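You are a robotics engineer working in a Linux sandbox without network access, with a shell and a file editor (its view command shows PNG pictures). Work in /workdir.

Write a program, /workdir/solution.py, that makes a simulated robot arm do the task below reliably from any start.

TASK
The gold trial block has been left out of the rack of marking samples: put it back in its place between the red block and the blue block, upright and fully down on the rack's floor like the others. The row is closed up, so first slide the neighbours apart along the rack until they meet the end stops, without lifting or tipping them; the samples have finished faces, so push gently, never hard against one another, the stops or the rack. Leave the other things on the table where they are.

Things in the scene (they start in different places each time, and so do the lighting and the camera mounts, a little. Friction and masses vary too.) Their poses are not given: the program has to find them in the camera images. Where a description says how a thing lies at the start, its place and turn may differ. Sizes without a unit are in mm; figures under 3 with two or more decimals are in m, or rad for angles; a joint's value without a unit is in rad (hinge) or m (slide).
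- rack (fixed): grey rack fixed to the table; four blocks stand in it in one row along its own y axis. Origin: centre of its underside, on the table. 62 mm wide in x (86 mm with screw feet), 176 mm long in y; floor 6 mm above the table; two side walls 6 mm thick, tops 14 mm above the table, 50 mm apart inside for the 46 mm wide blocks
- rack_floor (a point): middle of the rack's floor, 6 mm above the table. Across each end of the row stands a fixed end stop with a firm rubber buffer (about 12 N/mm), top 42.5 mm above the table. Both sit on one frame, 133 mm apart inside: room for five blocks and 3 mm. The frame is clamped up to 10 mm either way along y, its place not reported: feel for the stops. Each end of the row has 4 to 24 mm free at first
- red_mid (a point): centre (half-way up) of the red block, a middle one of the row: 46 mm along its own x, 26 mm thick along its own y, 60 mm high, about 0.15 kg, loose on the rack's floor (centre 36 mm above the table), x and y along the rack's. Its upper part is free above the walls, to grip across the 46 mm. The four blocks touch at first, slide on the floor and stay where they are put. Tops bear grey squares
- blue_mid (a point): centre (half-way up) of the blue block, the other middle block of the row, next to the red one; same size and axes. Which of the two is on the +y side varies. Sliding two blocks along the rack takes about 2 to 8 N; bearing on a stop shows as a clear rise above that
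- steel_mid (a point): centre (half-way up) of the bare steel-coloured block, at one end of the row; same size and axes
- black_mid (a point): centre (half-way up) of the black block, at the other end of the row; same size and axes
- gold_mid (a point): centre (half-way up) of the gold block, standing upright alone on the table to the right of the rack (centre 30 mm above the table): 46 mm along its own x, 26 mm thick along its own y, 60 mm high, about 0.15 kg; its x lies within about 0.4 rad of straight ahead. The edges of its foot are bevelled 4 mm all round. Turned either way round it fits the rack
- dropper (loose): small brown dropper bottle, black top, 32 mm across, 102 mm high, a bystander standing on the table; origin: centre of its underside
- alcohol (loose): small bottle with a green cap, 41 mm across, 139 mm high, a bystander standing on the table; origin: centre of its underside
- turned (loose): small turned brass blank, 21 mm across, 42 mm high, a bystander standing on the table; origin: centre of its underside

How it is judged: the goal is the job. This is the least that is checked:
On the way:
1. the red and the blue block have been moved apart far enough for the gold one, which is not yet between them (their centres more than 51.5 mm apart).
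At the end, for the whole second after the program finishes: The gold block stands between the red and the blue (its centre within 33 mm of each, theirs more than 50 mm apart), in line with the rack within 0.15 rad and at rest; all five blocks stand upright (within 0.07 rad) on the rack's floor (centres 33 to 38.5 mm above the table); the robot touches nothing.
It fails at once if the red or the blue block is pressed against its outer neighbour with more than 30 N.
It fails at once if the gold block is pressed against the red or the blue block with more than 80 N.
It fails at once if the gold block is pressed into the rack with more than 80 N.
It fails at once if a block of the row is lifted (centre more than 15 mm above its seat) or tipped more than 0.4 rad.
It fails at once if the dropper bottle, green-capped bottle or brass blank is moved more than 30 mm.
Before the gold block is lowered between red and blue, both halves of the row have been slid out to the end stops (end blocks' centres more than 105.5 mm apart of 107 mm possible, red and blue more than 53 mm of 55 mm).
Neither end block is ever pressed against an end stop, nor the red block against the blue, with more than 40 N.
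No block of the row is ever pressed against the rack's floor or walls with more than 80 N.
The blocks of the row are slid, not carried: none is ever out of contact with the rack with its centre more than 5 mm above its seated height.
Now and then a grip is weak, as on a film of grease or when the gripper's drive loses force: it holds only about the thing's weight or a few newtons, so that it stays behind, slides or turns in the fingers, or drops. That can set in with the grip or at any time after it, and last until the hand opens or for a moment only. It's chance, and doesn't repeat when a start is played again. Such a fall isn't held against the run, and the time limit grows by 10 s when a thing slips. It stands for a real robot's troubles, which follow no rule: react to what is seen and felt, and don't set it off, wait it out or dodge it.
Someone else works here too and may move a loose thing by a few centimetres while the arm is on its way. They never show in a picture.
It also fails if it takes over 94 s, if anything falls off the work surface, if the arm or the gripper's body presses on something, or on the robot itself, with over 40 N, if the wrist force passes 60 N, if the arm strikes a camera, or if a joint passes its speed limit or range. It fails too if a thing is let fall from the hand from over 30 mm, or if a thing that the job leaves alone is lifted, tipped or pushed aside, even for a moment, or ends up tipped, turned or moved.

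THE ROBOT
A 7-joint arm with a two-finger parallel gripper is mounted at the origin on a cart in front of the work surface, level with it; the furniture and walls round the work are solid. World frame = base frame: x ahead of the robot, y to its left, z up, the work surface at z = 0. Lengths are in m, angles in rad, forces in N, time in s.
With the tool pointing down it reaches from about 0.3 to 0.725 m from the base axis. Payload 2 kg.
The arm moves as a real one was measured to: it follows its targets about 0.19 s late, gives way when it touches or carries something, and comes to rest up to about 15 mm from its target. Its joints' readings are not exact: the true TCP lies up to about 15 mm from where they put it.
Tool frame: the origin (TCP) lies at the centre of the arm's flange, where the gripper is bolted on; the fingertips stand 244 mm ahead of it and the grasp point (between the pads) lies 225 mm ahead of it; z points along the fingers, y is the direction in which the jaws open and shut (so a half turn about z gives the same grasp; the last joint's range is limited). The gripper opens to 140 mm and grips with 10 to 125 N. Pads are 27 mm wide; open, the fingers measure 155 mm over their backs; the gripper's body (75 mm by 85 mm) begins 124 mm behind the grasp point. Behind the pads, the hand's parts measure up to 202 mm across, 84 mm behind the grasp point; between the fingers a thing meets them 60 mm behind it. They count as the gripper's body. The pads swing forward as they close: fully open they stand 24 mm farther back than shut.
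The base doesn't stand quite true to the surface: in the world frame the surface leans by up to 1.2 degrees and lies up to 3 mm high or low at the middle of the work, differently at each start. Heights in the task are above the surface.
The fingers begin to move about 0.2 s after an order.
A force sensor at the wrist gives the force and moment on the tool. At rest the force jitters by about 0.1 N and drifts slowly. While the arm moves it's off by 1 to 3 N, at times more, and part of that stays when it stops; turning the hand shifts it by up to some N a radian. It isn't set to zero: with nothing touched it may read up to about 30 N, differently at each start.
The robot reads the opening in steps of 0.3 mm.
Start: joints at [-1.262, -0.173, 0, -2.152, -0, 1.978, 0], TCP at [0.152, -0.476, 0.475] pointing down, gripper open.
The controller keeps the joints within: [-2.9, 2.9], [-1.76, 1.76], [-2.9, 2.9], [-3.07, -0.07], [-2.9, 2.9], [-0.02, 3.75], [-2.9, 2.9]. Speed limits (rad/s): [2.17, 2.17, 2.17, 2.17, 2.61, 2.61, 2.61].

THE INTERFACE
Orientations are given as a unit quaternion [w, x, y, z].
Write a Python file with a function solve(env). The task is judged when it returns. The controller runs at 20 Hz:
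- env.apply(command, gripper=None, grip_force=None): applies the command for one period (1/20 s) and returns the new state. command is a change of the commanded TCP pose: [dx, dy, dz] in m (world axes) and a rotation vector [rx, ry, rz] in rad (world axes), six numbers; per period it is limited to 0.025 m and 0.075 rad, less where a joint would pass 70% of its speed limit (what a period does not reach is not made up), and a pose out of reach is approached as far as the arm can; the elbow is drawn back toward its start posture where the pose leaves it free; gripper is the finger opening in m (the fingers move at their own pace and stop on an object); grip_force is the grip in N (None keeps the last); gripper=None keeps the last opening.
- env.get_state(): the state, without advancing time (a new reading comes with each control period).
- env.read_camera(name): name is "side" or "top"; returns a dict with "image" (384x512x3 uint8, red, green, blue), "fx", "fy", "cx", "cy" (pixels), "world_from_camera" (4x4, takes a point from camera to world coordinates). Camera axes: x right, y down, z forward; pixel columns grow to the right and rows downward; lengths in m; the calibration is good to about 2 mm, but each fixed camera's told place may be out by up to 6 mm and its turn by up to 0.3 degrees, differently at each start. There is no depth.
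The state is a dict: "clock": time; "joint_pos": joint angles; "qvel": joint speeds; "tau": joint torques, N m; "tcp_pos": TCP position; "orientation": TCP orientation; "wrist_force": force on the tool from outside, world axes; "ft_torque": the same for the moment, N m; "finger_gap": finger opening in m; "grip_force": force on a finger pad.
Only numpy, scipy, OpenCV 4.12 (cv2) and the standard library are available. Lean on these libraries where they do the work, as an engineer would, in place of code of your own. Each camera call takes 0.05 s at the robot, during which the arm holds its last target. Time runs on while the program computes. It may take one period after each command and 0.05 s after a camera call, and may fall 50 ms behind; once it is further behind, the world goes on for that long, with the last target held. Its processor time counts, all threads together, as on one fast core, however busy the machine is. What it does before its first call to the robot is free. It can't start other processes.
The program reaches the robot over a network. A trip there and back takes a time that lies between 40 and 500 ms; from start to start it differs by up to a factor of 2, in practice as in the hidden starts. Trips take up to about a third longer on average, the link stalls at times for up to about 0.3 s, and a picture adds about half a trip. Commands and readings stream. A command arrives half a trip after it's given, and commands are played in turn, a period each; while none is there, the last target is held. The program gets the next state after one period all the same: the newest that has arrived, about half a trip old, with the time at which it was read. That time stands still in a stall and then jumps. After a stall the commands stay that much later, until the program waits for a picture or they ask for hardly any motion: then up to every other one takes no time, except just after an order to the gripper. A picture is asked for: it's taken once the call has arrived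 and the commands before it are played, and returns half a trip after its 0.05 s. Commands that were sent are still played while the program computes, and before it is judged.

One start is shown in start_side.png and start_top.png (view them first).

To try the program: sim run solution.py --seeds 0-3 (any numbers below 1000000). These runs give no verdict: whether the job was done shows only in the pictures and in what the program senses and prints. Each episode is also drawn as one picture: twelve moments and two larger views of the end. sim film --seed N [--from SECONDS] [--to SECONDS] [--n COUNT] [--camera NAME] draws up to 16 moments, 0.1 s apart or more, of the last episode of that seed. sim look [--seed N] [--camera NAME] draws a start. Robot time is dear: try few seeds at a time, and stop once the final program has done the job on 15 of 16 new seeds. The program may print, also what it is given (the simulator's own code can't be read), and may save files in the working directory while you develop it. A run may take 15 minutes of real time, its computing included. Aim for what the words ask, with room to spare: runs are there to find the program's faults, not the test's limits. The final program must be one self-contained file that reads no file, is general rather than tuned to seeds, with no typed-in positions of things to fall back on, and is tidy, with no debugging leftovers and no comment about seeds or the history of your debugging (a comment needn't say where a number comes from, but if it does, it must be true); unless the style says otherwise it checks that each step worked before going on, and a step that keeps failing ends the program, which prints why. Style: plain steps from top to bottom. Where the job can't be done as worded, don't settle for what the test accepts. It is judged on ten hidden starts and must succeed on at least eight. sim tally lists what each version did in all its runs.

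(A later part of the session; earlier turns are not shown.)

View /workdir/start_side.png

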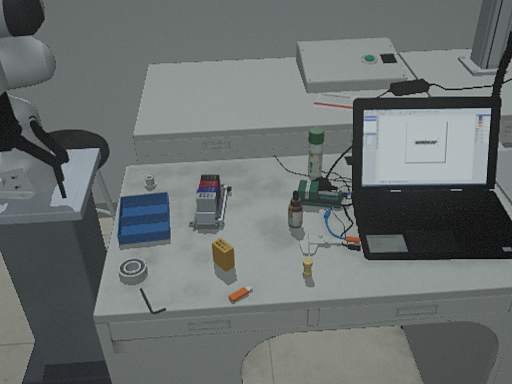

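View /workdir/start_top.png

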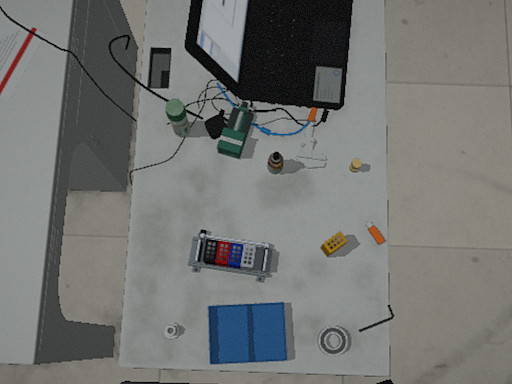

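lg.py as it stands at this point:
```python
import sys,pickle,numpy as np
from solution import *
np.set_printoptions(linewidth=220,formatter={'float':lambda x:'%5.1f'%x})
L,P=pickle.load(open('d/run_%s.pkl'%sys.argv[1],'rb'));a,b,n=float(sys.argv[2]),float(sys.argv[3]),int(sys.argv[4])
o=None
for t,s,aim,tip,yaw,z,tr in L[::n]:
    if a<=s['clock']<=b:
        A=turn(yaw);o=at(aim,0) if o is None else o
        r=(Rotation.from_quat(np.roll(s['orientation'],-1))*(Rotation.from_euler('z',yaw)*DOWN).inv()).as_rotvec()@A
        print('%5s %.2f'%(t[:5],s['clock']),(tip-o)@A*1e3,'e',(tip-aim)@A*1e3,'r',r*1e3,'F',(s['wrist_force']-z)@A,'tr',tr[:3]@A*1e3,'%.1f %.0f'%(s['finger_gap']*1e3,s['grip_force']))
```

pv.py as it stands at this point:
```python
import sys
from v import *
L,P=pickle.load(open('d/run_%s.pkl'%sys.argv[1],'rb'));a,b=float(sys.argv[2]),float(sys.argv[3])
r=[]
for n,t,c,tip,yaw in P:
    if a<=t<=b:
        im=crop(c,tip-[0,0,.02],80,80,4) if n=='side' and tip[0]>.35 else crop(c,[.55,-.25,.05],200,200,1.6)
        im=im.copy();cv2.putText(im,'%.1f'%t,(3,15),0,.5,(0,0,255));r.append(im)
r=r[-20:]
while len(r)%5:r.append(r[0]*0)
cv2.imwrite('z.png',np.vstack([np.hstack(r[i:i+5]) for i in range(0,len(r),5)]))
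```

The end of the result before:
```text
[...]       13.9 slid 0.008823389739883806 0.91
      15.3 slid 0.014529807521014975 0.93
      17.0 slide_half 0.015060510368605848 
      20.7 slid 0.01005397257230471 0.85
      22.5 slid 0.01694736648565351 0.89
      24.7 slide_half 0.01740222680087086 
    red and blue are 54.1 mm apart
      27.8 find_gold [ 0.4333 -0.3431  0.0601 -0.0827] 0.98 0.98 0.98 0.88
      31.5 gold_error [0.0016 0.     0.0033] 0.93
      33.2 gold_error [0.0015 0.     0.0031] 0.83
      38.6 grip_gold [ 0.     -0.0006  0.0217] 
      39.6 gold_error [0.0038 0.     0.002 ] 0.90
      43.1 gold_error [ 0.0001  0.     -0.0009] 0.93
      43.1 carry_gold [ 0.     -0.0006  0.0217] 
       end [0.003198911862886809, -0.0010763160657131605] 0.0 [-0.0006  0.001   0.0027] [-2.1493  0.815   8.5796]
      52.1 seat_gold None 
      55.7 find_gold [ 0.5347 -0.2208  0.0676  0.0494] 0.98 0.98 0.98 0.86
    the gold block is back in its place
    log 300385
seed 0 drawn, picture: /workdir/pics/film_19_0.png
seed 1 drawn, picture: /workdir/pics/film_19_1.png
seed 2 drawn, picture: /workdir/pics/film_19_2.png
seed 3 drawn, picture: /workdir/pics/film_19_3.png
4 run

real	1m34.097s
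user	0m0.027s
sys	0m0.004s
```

```bash
cd /workdir; python3 lg.py 347937 13.8 17.2 3; echo; python3 lg.py 347937 21 25.3 3; echo; python3 lg.py 347937 59 62.2 4;echo; python3 lg.py 347937 66.8 77.3 5; echo;python3 lg.py 307253 56 60 4; python3 pv.py 326470 40 60
```

View /workdir/z.png

```text
creep 13.88 [  0.8  -7.9  29.7] e [  0.8  -7.9   0.3] r [ -2.8  -1.8   2.3] F [  0.4  -2.5   1.1] tr [ -0.2   3.0   0.6] 45.5 16
creep 14.03 [  0.8  -7.7  29.8] e [  0.8 -10.1   0.5] r [ -3.6  -3.2   0.7] F [  0.2  -3.8   0.6] tr [ -0.3   4.0   0.5] 45.5 16
creep 14.18 [  0.8  -7.4  29.9] e [  0.8 -12.2   0.6] r [ -4.8  -4.5  -1.0] F [  0.2  -4.7   1.3] tr [ -0.4   5.3   0.4] 45.5 16
creep 14.32 [  0.9  -6.9  30.0] e [  0.8 -14.1   0.8] r [ -6.1  -5.9  -2.7] F [ -0.1  -6.2   0.7] tr [ -0.5   6.8   0.3] 45.5 16
creep 14.47 [  0.8  -6.8  30.1] e [  0.7 -16.4   0.9] r [ -7.0  -5.9  -4.8] F [  0.0  -7.6  -0.1] tr [ -0.6   8.6   0.2] 45.5 16
creep 14.62 [  0.8  -6.4  30.0] e [  0.6 -18.4   1.0] r [ -7.7  -5.5  -6.3] F [  0.4  -9.1  -0.5] tr [ -0.7  10.5   0.1] 45.5 16
creep 14.78 [  0.7  -6.1  30.1] e [  0.5 -20.5   1.1] r [ -8.5  -5.1  -7.8] F [  0.5 -11.1  -0.8] tr [ -0.7  11.6  -0.1] 45.5 16
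creep 15.08 [  0.6  -5.9  30.2] e [  0.5 -15.3   1.3] r [-11.0  -4.2  -8.7] F [  0.5 -12.5  -0.8] tr [ -0.8  11.6  -0.2] 45.5 16
creep 15.23 [  0.6  -6.1  30.2] e [  0.4 -10.3   1.3] r [-11.1  -4.2  -9.0] F [  1.3 -10.5  -1.2] tr [ -0.9  11.6  -0.4] 45.5 16
creep 15.38 [  0.5  -6.2  30.2] e [  0.4  -6.2   1.3] r [-11.2  -4.2  -9.2] F [  2.2  -9.2  -1.6] tr [ -0.9  11.6  -0.5] 45.5 16
creep 15.53 [  0.5  -6.4  30.2] e [  0.2  -3.0   1.3] r [-11.3  -4.1  -6.8] F [  3.4  -7.7  -2.3] tr [ -0.9  11.6  -0.7] 45.5 16
creep 15.88 [  1.0  -6.9  30.2] e [  0.6  -1.6   1.3] r [-11.4  -4.1   1.4] F [ -1.1  -4.1   1.6] tr [ -0.9  11.6  -0.8] 45.5 17
creep 16.03 [  1.0  -6.9  30.2] e [  0.7  -1.2   1.2] r [-10.7  -3.9   1.6] F [ -1.3  -3.8   1.3] tr [ -1.0  11.4  -1.0] 45.5 17
creep 16.18 [  1.0  -7.0  30.1] e [  0.7  -1.1   1.2] r [ -8.8  -3.7   1.6] F [ -0.9  -3.5   1.5] tr [ -1.1  11.4  -1.1] 45.5 17
 jaws 16.33 [  1.0  -7.0  30.1] e [  0.7  -1.1   1.1] r [ -7.3  -3.3   1.8] F [ -0.8  -3.5   1.7] tr [ -1.1  11.4  -1.1] 45.5 17
 jaws 16.48 [  0.8  -6.7  29.9] e [  0.5  -0.8   0.9] r [ -5.5  -2.6   1.4] F [ -1.3  -0.8   0.3] tr [ -1.1  11.4  -1.1] 49.6 0
 jaws 16.63 [  1.0  -1.1  28.0] e [  0.7   4.8  -1.0] r [  4.6  -0.6   1.2] F [  0.2   0.7   0.1] tr [ -1.1  11.4  -1.1] 61.9 0
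slide 16.78 [  1.1   1.0  26.8] e [ -0.0   0.3  -0.2] r [  7.4   0.4   1.9] F [ -0.3   0.4   0.2] tr [  0.0   0.0   0.0] 61.9 0
slide 16.93 [  1.1   1.1  26.6] e [ -0.0   0.4  -0.4] r [  7.7   0.5   1.6] F [ -0.1   0.1   0.3] tr [  0.0   0.0   0.0] 61.9 0
creep 17.08 [  1.2   1.2  26.6] e [  0.1   3.6  -0.4] r [  7.7   0.5   1.8] F [ -0.3  -0.0   0.4] tr [  0.0  -0.0   0.0] 61.9 0

creep 21.14 [ -0.7   5.9  28.4] e [ -0.7   5.9  -0.4] r [ -0.7   3.8   2.1] F [  0.1   1.8  -0.8] tr [ -0.9  -0.4   2.1] 45.5 15
creep 21.29 [ -0.8   5.7  28.5] e [ -0.8   8.1  -0.2] r [  1.7   5.0   2.9] F [  0.3   2.9  -0.4] tr [ -0.8  -1.2   2.2] 45.5 15
creep 21.44 [ -0.8   5.6  28.6] e [ -0.8  10.4  -0.0] r [  4.8   5.6   2.5] F [ -0.2   4.0  -0.2] tr [ -0.7  -2.3   2.2] 45.5 15
creep 21.59 [ -0.8   5.4  28.6] e [ -0.8  12.6   0.2] r [  7.6   5.0   1.9] F [ -0.9   5.6   1.3] tr [ -0.6  -3.7   2.1] 45.5 15
creep 21.73 [ -0.8   5.2  28.7] e [ -0.8  14.8   0.4] r [  9.7   3.8   2.0] F [ -1.6   6.8   2.6] tr [ -0.5  -5.3   2.1] 45.5 15
creep 21.89 [ -0.8   4.7  28.8] e [ -0.9  16.7   0.6] r [  9.9   3.4   3.8] F [ -1.7   8.7   2.4] tr [ -0.4  -7.1   2.1] 45.5 15
creep 22.35 [ -1.0   4.2  28.9] e [ -1.1  16.3   0.5] r [ 13.2   7.2   4.7] F [ -1.9  11.0   3.1] tr [ -0.3  -7.9   2.0] 45.5 16
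creep 22.50 [ -1.0   4.2  28.9] e [ -1.1  11.7  -0.1] r [ 13.9   7.3   4.6] F [ -2.3  10.8   2.9] tr [ -0.2  -7.9   2.0] 45.5 16
creep 22.65 [ -0.9   4.3  28.9] e [ -0.8   7.5  -0.7] r [ 14.0   7.2   4.8] F [ -3.1   9.5   2.7] tr [ -0.2  -7.9   2.1] 45.5 16
creep 22.80 [ -0.9   4.5  28.9] e [ -0.2   4.0  -1.2] r [ 14.0   7.2   5.0] F [ -3.6   8.8   2.7] tr [ -0.2  -7.9   2.2] 45.5 16
creep 22.95 [ -1.2   4.9  28.8] e [  0.2   1.5  -1.8] r [ 14.4   7.5   3.0] F [  1.1   5.5   0.1] tr [ -0.2  -7.9   2.4] 45.5 15
creep 23.10 [ -1.0   5.2  28.8] e [ -0.2   0.4  -1.4] r [ 13.2   5.3   1.2] F [  0.3   4.1  -0.4] tr [ -0.3  -7.9   2.6] 45.5 15
creep 23.25 [ -0.9   5.4  28.8] e [ -0.4   0.3  -0.7] r [ 11.5   2.3  -0.5] F [  0.4   2.9  -0.1] tr [ -0.3  -7.7   2.9] 45.5 15
creep 23.40 [ -0.9   5.5  28.7] e [ -0.6   0.5  -0.3] r [  9.8   1.0  -0.9] F [  0.5   2.7  -0.1] tr [ -0.3  -7.6   3.0] 45.5 15
creep 23.55 [ -0.9   5.5  28.7] e [ -0.7   1.0  -0.0] r [  8.4   1.1  -1.0] F [  0.5   2.9   0.3] tr [ -0.2  -7.6   3.0] 45.5 15
 jaws 23.70 [ -0.9   5.5  28.7] e [ -0.7   1.0  -0.1] r [  7.8   1.3  -1.1] F [  0.4   3.1  -0.0] tr [ -0.2  -7.6   3.0] 45.5 15
 jaws 23.85 [ -0.8   5.2  28.7] e [ -0.6   0.7  -0.1] r [  6.8   1.2  -0.8] F [  0.2   0.7  -0.4] tr [ -0.2  -7.6   3.0] 49.6 0
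 jaws 24.00 [  0.2   1.0  29.4] e [  0.4  -3.5   0.7] r [ -2.0  -3.5  -0.3] F [  0.7   1.0  -0.0] tr [ -0.2  -7.6   3.0] 61.9 0
slide 24.15 [  0.2  -0.1  29.5] e [  0.0  -0.1   0.0] r [ -3.9  -4.0  -0.3] F [  0.1   0.0  -0.2] tr [  0.0   0.0   0.0] 61.9 0
slide 24.30 [  0.2  -0.2  29.5] e [  0.0  -0.2   0.0] r [ -4.1  -4.0  -0.1] F [  0.3   0.1   0.1] tr [  0.0   0.0   0.0] 61.9 0
  fly 24.45 [  0.2  -0.2  29.5] e [  0.0  -0.2   0.0] r [ -4.1  -4.0  -0.1] F [ -0.0   0.3  -0.0] tr [  0.0   0.0   0.0] 61.9 0
  fly 24.60 [  0.2  -0.2  29.5] e [  0.0  -0.2   0.0] r [ -4.1  -4.0  -0.1] F [ -0.1   0.3  -0.3] tr [  0.0   0.0   0.0] 61.9 0
  fly 24.75 [  1.1  -0.6  31.7] e [  0.9  -0.6   2.2] r [ -3.9  -3.5  -0.1] F [  0.8   0.7  -2.0] tr [  0.0   0.0   0.0] 61.9 0
  fly 24.90 [  2.7  -1.4  42.9] e [  2.5  -1.4  13.3] r [ -2.3  -0.8  -0.1] F [  1.0  -0.0  -2.2] tr [  0.0   0.0   0.0] 61.9 0
  fly 25.05 [  4.0  -1.9  66.2] e [  3.8  -1.9  36.7] r [ -1.3   0.4  -0.0] F [ -0.1   0.3  -0.4] tr [  0.0   0.0   0.0] 61.9 0
  fly 25.20 [  4.5  -2.0  97.0] e [  4.4  -2.0  67.5] r [ -1.3  -0.7  -0.0] F [  1.0  -0.2  -0.1] tr [  0.0   0.0   0.0] 61.9 0

creep 59.16 [  0.4   0.4  46.3] e [  0.4   0.4   1.5] r [ -5.4  -6.6   3.6] F [ -1.2  -2.3  -0.2] tr [ -0.0  -0.0   0.0] 70.2 0
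creep 59.36 [ -1.3   1.9  45.5] e [ -1.3   2.0   4.7] r [ -2.2  -2.4   3.4] F [ -1.3  -2.5   0.4] tr [  0.3  -0.5  -0.0] 70.2 0
creep 59.56 [ -2.9   1.3  42.0] e [ -2.9   1.5   2.9] r [  0.8   5.0   1.1] F [ -1.2  -2.0   0.0] tr [  1.0  -0.8  -0.3] 70.2 0
creep 59.76 [ -2.9   0.9  38.5] e [ -2.9   1.0  -0.4] r [  3.3   7.6  -0.6] F [ -1.3  -2.7  -0.6] tr [  1.5  -0.9  -0.0] 70.2 0
creep 59.96 [ -0.9  -1.3  37.9] e [ -0.9  -1.1  -1.0] r [ -3.8   1.5   6.9] F [ -0.4  -2.4  -0.3] tr [  1.5  -0.5   0.3] 70.2 0
creep 60.16 [ -1.1  -0.8  37.8] e [ -1.1  -0.7  -1.0] r [ -6.1  -0.9   3.5] F [ -1.2  -2.9  -0.7] tr [  1.5  -0.2   0.4] 70.2 0
creep 60.36 [ -2.1   1.5  38.2] e [ -2.0   1.6  -0.6] r [ -0.3   2.5  -0.5] F [ -1.1  -2.1  -0.0] tr [  2.0  -0.8   0.5] 70.2 0
creep 60.56 [ -1.8   1.8  38.2] e [ -1.8   1.9  -0.6] r [  4.8   6.4  -3.1] F [ -0.9  -3.0  -0.3] tr [  2.3  -1.2   0.6] 70.2 0
creep 60.76 [  0.3  -1.0  38.1] e [  0.3  -0.9  -0.7] r [ -1.8   1.4   3.0] F [ -1.4  -2.7  -0.0] tr [  2.2  -0.9   0.7] 70.2 0
creep 60.96 [  0.4  -1.2  38.1] e [  0.5  -1.1  -0.7] r [ -5.5  -1.4   5.6] F [ -1.3  -2.4  -0.0] tr [  1.9  -0.5   0.8] 70.2 0
creep 61.16 [ -1.0   0.8  37.9] e [ -1.0   0.9  -0.9] r [ -2.4   0.5  -0.7] F [ -1.5  -2.7  -0.2] tr [  2.2  -0.8   1.0] 70.2 0
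creep 61.36 [ -1.4   1.4  37.8] e [ -1.3   1.5  -1.0] r [  1.6   3.6  -2.5] F [ -1.0  -2.9  -0.3] tr [  2.5  -1.2   1.1] 70.2 0
 jaws 61.56 [ -0.7   0.6  37.6] e [ -0.7   0.7  -1.2] r [  3.2   4.8  -3.8] F [ -0.7  -2.4  -0.6] tr [  2.6  -1.3   1.2] 70.2 0
 jaws 61.76 [  0.9  -1.3  37.7] e [  0.9  -1.1  -1.1] r [ -3.2  -0.5   2.8] F [ -1.4  -2.4   0.1] tr [  2.6  -1.3   1.2] 66.0 0
 jaws 61.96 [  1.2  -0.6  39.0] e [  1.2  -0.5   0.2] r [ -2.6  -3.3   6.0] F [ -0.9  -2.3  -1.5] tr [  2.6  -1.3   1.2] 44.6 31
  fly 62.15 [  0.4  -1.4  38.1] e [  0.5  -1.3  -0.7] r [ -3.8  -1.7   7.0] F [ -1.4  -2.5  -0.4] tr [  2.6  -1.3   1.2] 44.6 31

creep 66.97 [  0.5   0.2 121.5] e [  0.5   0.2  -2.6] r [ 10.7  -4.8 -11.9] F [ -0.7  -0.5  -1.6] tr [  0.3  -0.3   1.7] 44.6 31
creep 67.22 [  0.3   0.2 121.3] e [  0.3   0.2   4.6] r [  9.3  -3.9 -11.6] F [ -0.0  -0.5  -1.3] tr [  0.1  -0.3   2.0] 44.6 31
creep 67.47 [ -1.4   0.5 115.5] e [ -1.4   0.5   5.3] r [  7.8  -1.8 -11.4] F [  0.3  -0.0  -1.5] tr [  0.6  -0.4   1.8] 44.6 31
creep 67.72 [ -1.3   0.6 108.4] e [ -1.3   0.6  -0.4] r [  6.9  -0.8  -5.1] F [  0.4   0.2  -1.8] tr [  0.9  -0.6   2.2] 44.6 31
creep 67.97 [ -1.7  -0.6 106.6] e [ -1.7  -0.6  -2.1] r [  5.5   0.7   5.6] F [ -0.2  -0.2  -1.3] tr [  1.2  -0.4   2.8] 44.6 31
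creep 68.22 [ -1.0  -0.9 107.2] e [ -1.0  -0.9  -1.5] r [  2.2   0.7   6.6] F [  0.4  -0.2  -1.4] tr [  1.4  -0.1   3.1] 44.6 31
creep 68.47 [ -0.8  -1.0 107.3] e [ -0.8  -1.0  -1.4] r [  0.2   1.3   7.3] F [  0.5  -0.1  -1.6] tr [  1.5   0.1   3.3] 44.6 31
creep 68.72 [ -0.9  -1.5 107.4] e [ -0.9  -1.5  -1.3] r [ -1.5   1.8   7.1] F [  0.2  -0.0  -1.6] tr [  1.7   0.4   3.6] 44.6 31
creep 68.97 [ -0.5  -1.1 107.5] e [ -0.5  -1.1  -1.2] r [ -0.5   1.1   6.0] F [ -0.1   0.1  -1.3] tr [  1.9   0.7   3.8] 44.6 31
creep 69.22 [  0.0  -0.3 107.6] e [  0.0  -0.3  -1.1] r [  1.6  -0.1   3.9] F [  0.0  -0.3  -1.0] tr [  1.8   0.6   4.0] 44.6 31
creep 69.47 [ -0.1  -0.6 107.6] e [ -0.1  -0.6   4.4] r [  0.1   0.4   3.7] F [ -0.4  -0.3   0.3] tr [  1.8   0.7   4.1] 44.6 31
creep 69.72 [ -0.7  -0.9 104.3] e [ -0.7  -0.9   6.6] r [ -2.2  -0.2   3.6] F [ -0.1   0.3  -0.2] tr [  2.0   1.0   3.5] 44.6 31
creep 69.97 [ -0.6   1.3 100.0] e [ -0.6   1.3   7.8] r [ -1.4   0.7   6.5] F [ -0.1   2.0   2.2] tr [  2.2   0.8   3.0] 44.6 31
creep 70.22 [ -0.3   2.3  93.3] e [ -0.3   2.3   6.6] r [  3.3  -1.7   1.7] F [ -0.1   0.9   0.4] tr [  2.1   0.3   2.5] 44.6 31
creep 70.47 [ -1.0   2.2  85.1] e [ -1.0   2.2   3.9] r [  4.5   1.5   0.8] F [  0.3   1.6  -0.3] tr [  2.4  -0.1   3.1] 44.6 31
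creep 70.72 [ -0.5   2.3  80.5] e [ -0.5   2.3   4.8] r [  3.1   1.1   1.7] F [  0.6   1.4  -0.8] tr [  2.5  -0.6   3.2] 44.6 31
creep 70.97 [ -0.5   2.4  75.7] e [ -0.5   1.0   3.3] r [  2.5   0.9   2.0] F [ -0.3   1.2   0.0] tr [  2.6  -1.0   2.9] 44.6 31
creep 71.22 [ -0.5   2.7  71.1] e [ -0.5  -2.2  -1.3] r [  2.1   1.2   2.6] F [ -0.3   0.1  -0.8] tr [  2.7  -1.2   3.7] 44.6 31
creep 71.47 [  0.6   3.1  71.0] e [  0.6  -5.3  -1.4] r [  0.2  -0.8   3.7] F [  0.1  -0.2  -0.3] tr [  2.6  -0.5   4.1] 44.6 31
creep 71.72 [  1.7   5.9  71.2] e [  1.7  -4.6  -1.2] r [ -0.8  -2.0   4.0] F [  0.7  -1.8  -0.3] tr [  2.1   0.2   4.3] 44.6 31
creep 71.97 [  1.5   5.9  71.6] e [  1.5  -1.1  -0.8] r [ -2.4  -3.3   2.0] F [  0.4  -0.9  -0.4] tr [  1.8   1.0   4.5] 44.6 31
creep 72.39 [  1.2   5.4  71.8] e [  1.2   1.9  -0.6] r [ -2.8  -3.4   1.3] F [  0.1   0.1  -0.3] tr [  1.6   1.1   4.5] 44.6 31
creep 72.65 [  1.2   4.2  72.1] e [  1.2   4.2  -0.3] r [ -2.9  -4.3  -1.5] F [  0.3  -0.1  -0.1] tr [  1.4   0.6   4.6] 44.6 31
creep 72.90 [  1.4   2.6  72.7] e [  1.4   6.1   0.3] r [ -1.2  -6.0  -3.0] F [  0.0   1.3   0.3] tr [  1.1   0.0   4.4] 44.6 31
creep 73.15 [  1.4   2.1  72.8] e [  1.4   9.1   0.4] r [  2.4  -4.3  -1.4] F [ -0.2   3.1   0.5] tr [  0.8  -1.4   4.4] 44.6 31
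creep 73.40 [  1.2   1.6  72.8] e [  1.2   5.3   0.4] r [  4.1  -0.7   1.6] F [  0.1   4.5   0.8] tr [  0.6  -3.1   4.3] 44.6 31
creep 73.65 [  1.2   1.7  72.6] e [  1.2   0.4   0.3] r [  4.4  -0.2   1.6] F [  0.2   4.3   0.6] tr [  0.3  -3.9   4.3] 44.6 31
creep 74.13 [ -0.2   2.3  71.4] e [ -0.2  -1.7  -1.0] r [  5.5   2.4   1.8] F [  0.2   1.6  -0.2] tr [  0.5  -3.7   4.6] 44.6 31
creep 74.38 [ -0.2   2.6  71.3] e [ -0.2  -1.7  -1.1] r [  5.2   2.5   1.0] F [  0.1   0.9  -0.4] tr [  0.5  -3.1   4.8] 44.6 31
creep 74.63 [ -0.2   2.7  71.6] e [ -0.2  -1.7  -0.8] r [  4.2   1.7   0.2] F [  0.1   0.5  -0.5] tr [  0.6  -2.7   5.0] 44.6 31
creep 74.88 [ -0.2   2.7  71.9] e [ -0.2  -1.7   0.7] r [  3.4   0.9  -0.4] F [  0.2   0.4  -0.1] tr [  0.6  -2.3   5.0] 44.6 31
creep 75.13 [ -0.0   2.8  71.4] e [ -0.0  -1.6   5.7] r [  2.5  -0.6  -0.6] F [  0.4   0.3  -0.2] tr [  0.6  -2.0   4.8] 44.6 31
creep 75.38 [ -1.0   3.4  67.5] e [ -1.0  -0.9   7.2] r [  1.9  -1.7  -0.6] F [  0.3   0.3  -0.4] tr [  0.8  -1.8   4.2] 44.6 31
creep 75.63 [ -1.1   4.0  61.2] e [ -1.1  -0.4   6.4] r [  2.0  -1.2  -0.5] F [  0.4  -0.1  -0.0] tr [  1.2  -1.8   3.9] 44.6 31
creep 75.88 [ -0.8   4.1  55.2] e [ -0.8  -0.3   5.9] r [  2.0  -1.0  -0.5] F [  0.3   0.8  -0.6] tr [  1.3  -1.8   3.8] 44.6 31
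creep 76.13 [ -0.6   4.1  49.6] e [ -0.6  -0.3   5.8] r [  1.9  -1.1  -0.8] F [ -0.4   0.3   0.0] tr [  1.4  -1.7   3.6] 44.6 31
creep 76.38 [ -0.5   4.2  44.2] e [ -0.5  -0.2   6.0] r [  1.8  -1.0  -0.8] F [ -0.3  -0.2  -0.8] tr [  1.5  -1.7   3.4] 44.6 31
creep 76.62 [ -0.1   4.0  43.4] e [ -0.1  -0.3  10.6] r [  1.0  -2.2  -1.1] F [ -0.7   0.2   4.0] tr [  1.5  -1.6   2.2] 44.6 32
creep 76.88 [  0.2   3.9  43.2] e [  0.2  -0.5  15.6] r [  0.2  -3.5  -1.4] F [ -0.9   0.3   8.6] tr [  1.4  -1.5   1.4] 44.6 32
      77.12 [  0.4   3.8  43.2] e [  0.1  -0.0  -0.0] r [ -0.2  -3.9  -1.7] F [ -1.8   0.8  10.8] tr [  0.0   0.0   0.0] 44.6 32

creep 56.17 [ -0.2   4.6  72.6] e [ -0.2   4.6  -0.5] r [  3.5   1.0   2.3] F [ -1.4   3.8   0.4] tr [  2.4  -0.4   5.6] 44.6 31
creep 56.38 [ -0.2   4.8  72.6] e [ -0.2   0.8  -0.5] r [  3.5   1.0   2.6] F [ -0.9   2.4  -0.3] tr [  2.5  -1.0   5.6] 44.6 31
creep 56.58 [ -0.2   5.1  72.6] e [ -0.2  -0.8  -0.5] r [  3.5   1.0   2.6] F [ -0.8   0.7  -0.1] tr [  2.5  -0.9   5.7] 44.6 31
creep 56.77 [ -0.1   5.2  72.7] e [ -0.1  -1.0  -0.4] r [  3.5   0.8   1.2] F [ -0.5  -0.5  -0.1] tr [  2.5  -0.5   5.8] 44.6 31
creep 56.98 [  0.1   5.4  73.1] e [  0.1  -0.9  -0.1] r [  3.5   0.1   0.3] F [ -0.2  -0.4  -0.2] tr [  2.5  -0.2   5.8] 44.6 31
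creep 57.17 [  0.1   6.2  73.2] e [  0.1  -0.1   0.1] r [  3.4  -0.1   0.3] F [ -0.6  -0.5  -0.4] tr [  2.5  -0.2   5.7] 44.6 31
creep 57.37 [  0.1   6.8  73.2] e [  0.1   0.4   2.3] r [  3.4  -0.1   0.5] F [ -0.3  -0.2  -0.1] tr [  2.4  -0.4   5.7] 44.6 31
creep 57.58 [  0.4   6.7  72.8] e [  0.4   0.4   6.3] r [  3.4  -1.4   0.1] F [ -0.4  -0.4   0.3] tr [  2.4  -0.5   5.4] 44.6 31
creep 57.77 [  0.2   6.6  69.2] e [  0.2   0.3   7.1] r [  3.4  -2.3  -0.3] F [ -0.7  -0.4   0.2] tr [  2.3  -0.5   4.9] 44.6 31
creep 57.97 [ -0.1   6.7  63.9] e [ -0.1   0.4   6.2] r [  3.5  -1.3  -0.6] F [ -1.3  -0.8   0.5] tr [  2.4  -0.6   4.8] 44.6 31
creep 58.17 [ -0.3   6.8  59.1] e [ -0.3   0.5   5.8] r [  3.6  -0.2  -0.8] F [ -0.6  -0.5  -0.3] tr [  2.5  -0.6   4.7] 44.6 31
creep 58.38 [ -0.4   6.8  55.9] e [ -0.4   0.5   7.0] r [  3.6  -0.2  -1.3] F [ -1.1  -0.6   1.7] tr [  2.5  -0.7   4.4] 44.6 31
creep 58.57 [ -0.4   6.9  53.6] e [ -0.4   0.6   9.1] r [  3.6  -1.0  -1.7] F [ -1.3  -0.0   3.4] tr [  2.6  -0.8   3.5] 44.6 32
creep 58.77 [ -0.4   7.0  50.9] e [ -0.4   0.7  10.8] r [  3.6  -1.9  -2.2] F [ -2.8   0.0   5.1] tr [  2.7  -1.0   2.5] 44.6 32
creep 58.98 [ -0.4   7.2  48.4] e [ -0.1   0.9  12.6] r [  3.6  -2.5  -2.5] F [ -2.8   0.3   6.4] tr [  2.7  -1.1   2.3] 44.6 32
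creep 59.17 [ -0.4   7.3  46.6] e [  0.5   1.0  14.1] r [  3.3  -3.4  -2.5] F [ -3.1   0.3   8.2] tr [  2.6  -1.3   2.3] 44.6 32
creep 59.38 [ -0.4   7.3  46.1] e [  1.5   1.0  14.8] r [  3.1  -4.0  -2.4] F [ -3.8   0.3  11.2] tr [  2.5  -1.5   2.3] 44.6 33
grip_ 59.57 [ -0.4   7.3  46.1] e [ -0.0   0.0  -0.0] r [  3.0  -4.0  -2.3] F [ -3.8   0.3  12.1] tr [  0.0   0.0   0.0] 44.6 33
 jaws 59.77 [ -0.2   7.5  46.2] e [  0.1   0.1   0.1] r [  3.0  -4.3  -2.0] F [ -2.5  -0.5   7.3] tr [  0.0   0.0   0.0] 44.6 32
 jaws 59.98 [ -0.1   8.0  46.3] e [  0.3   0.7   0.2] r [  3.0  -4.5  -1.0] F [ -1.0  -0.8   3.1] tr [  0.0   0.0   0.0] 44.6 32
```

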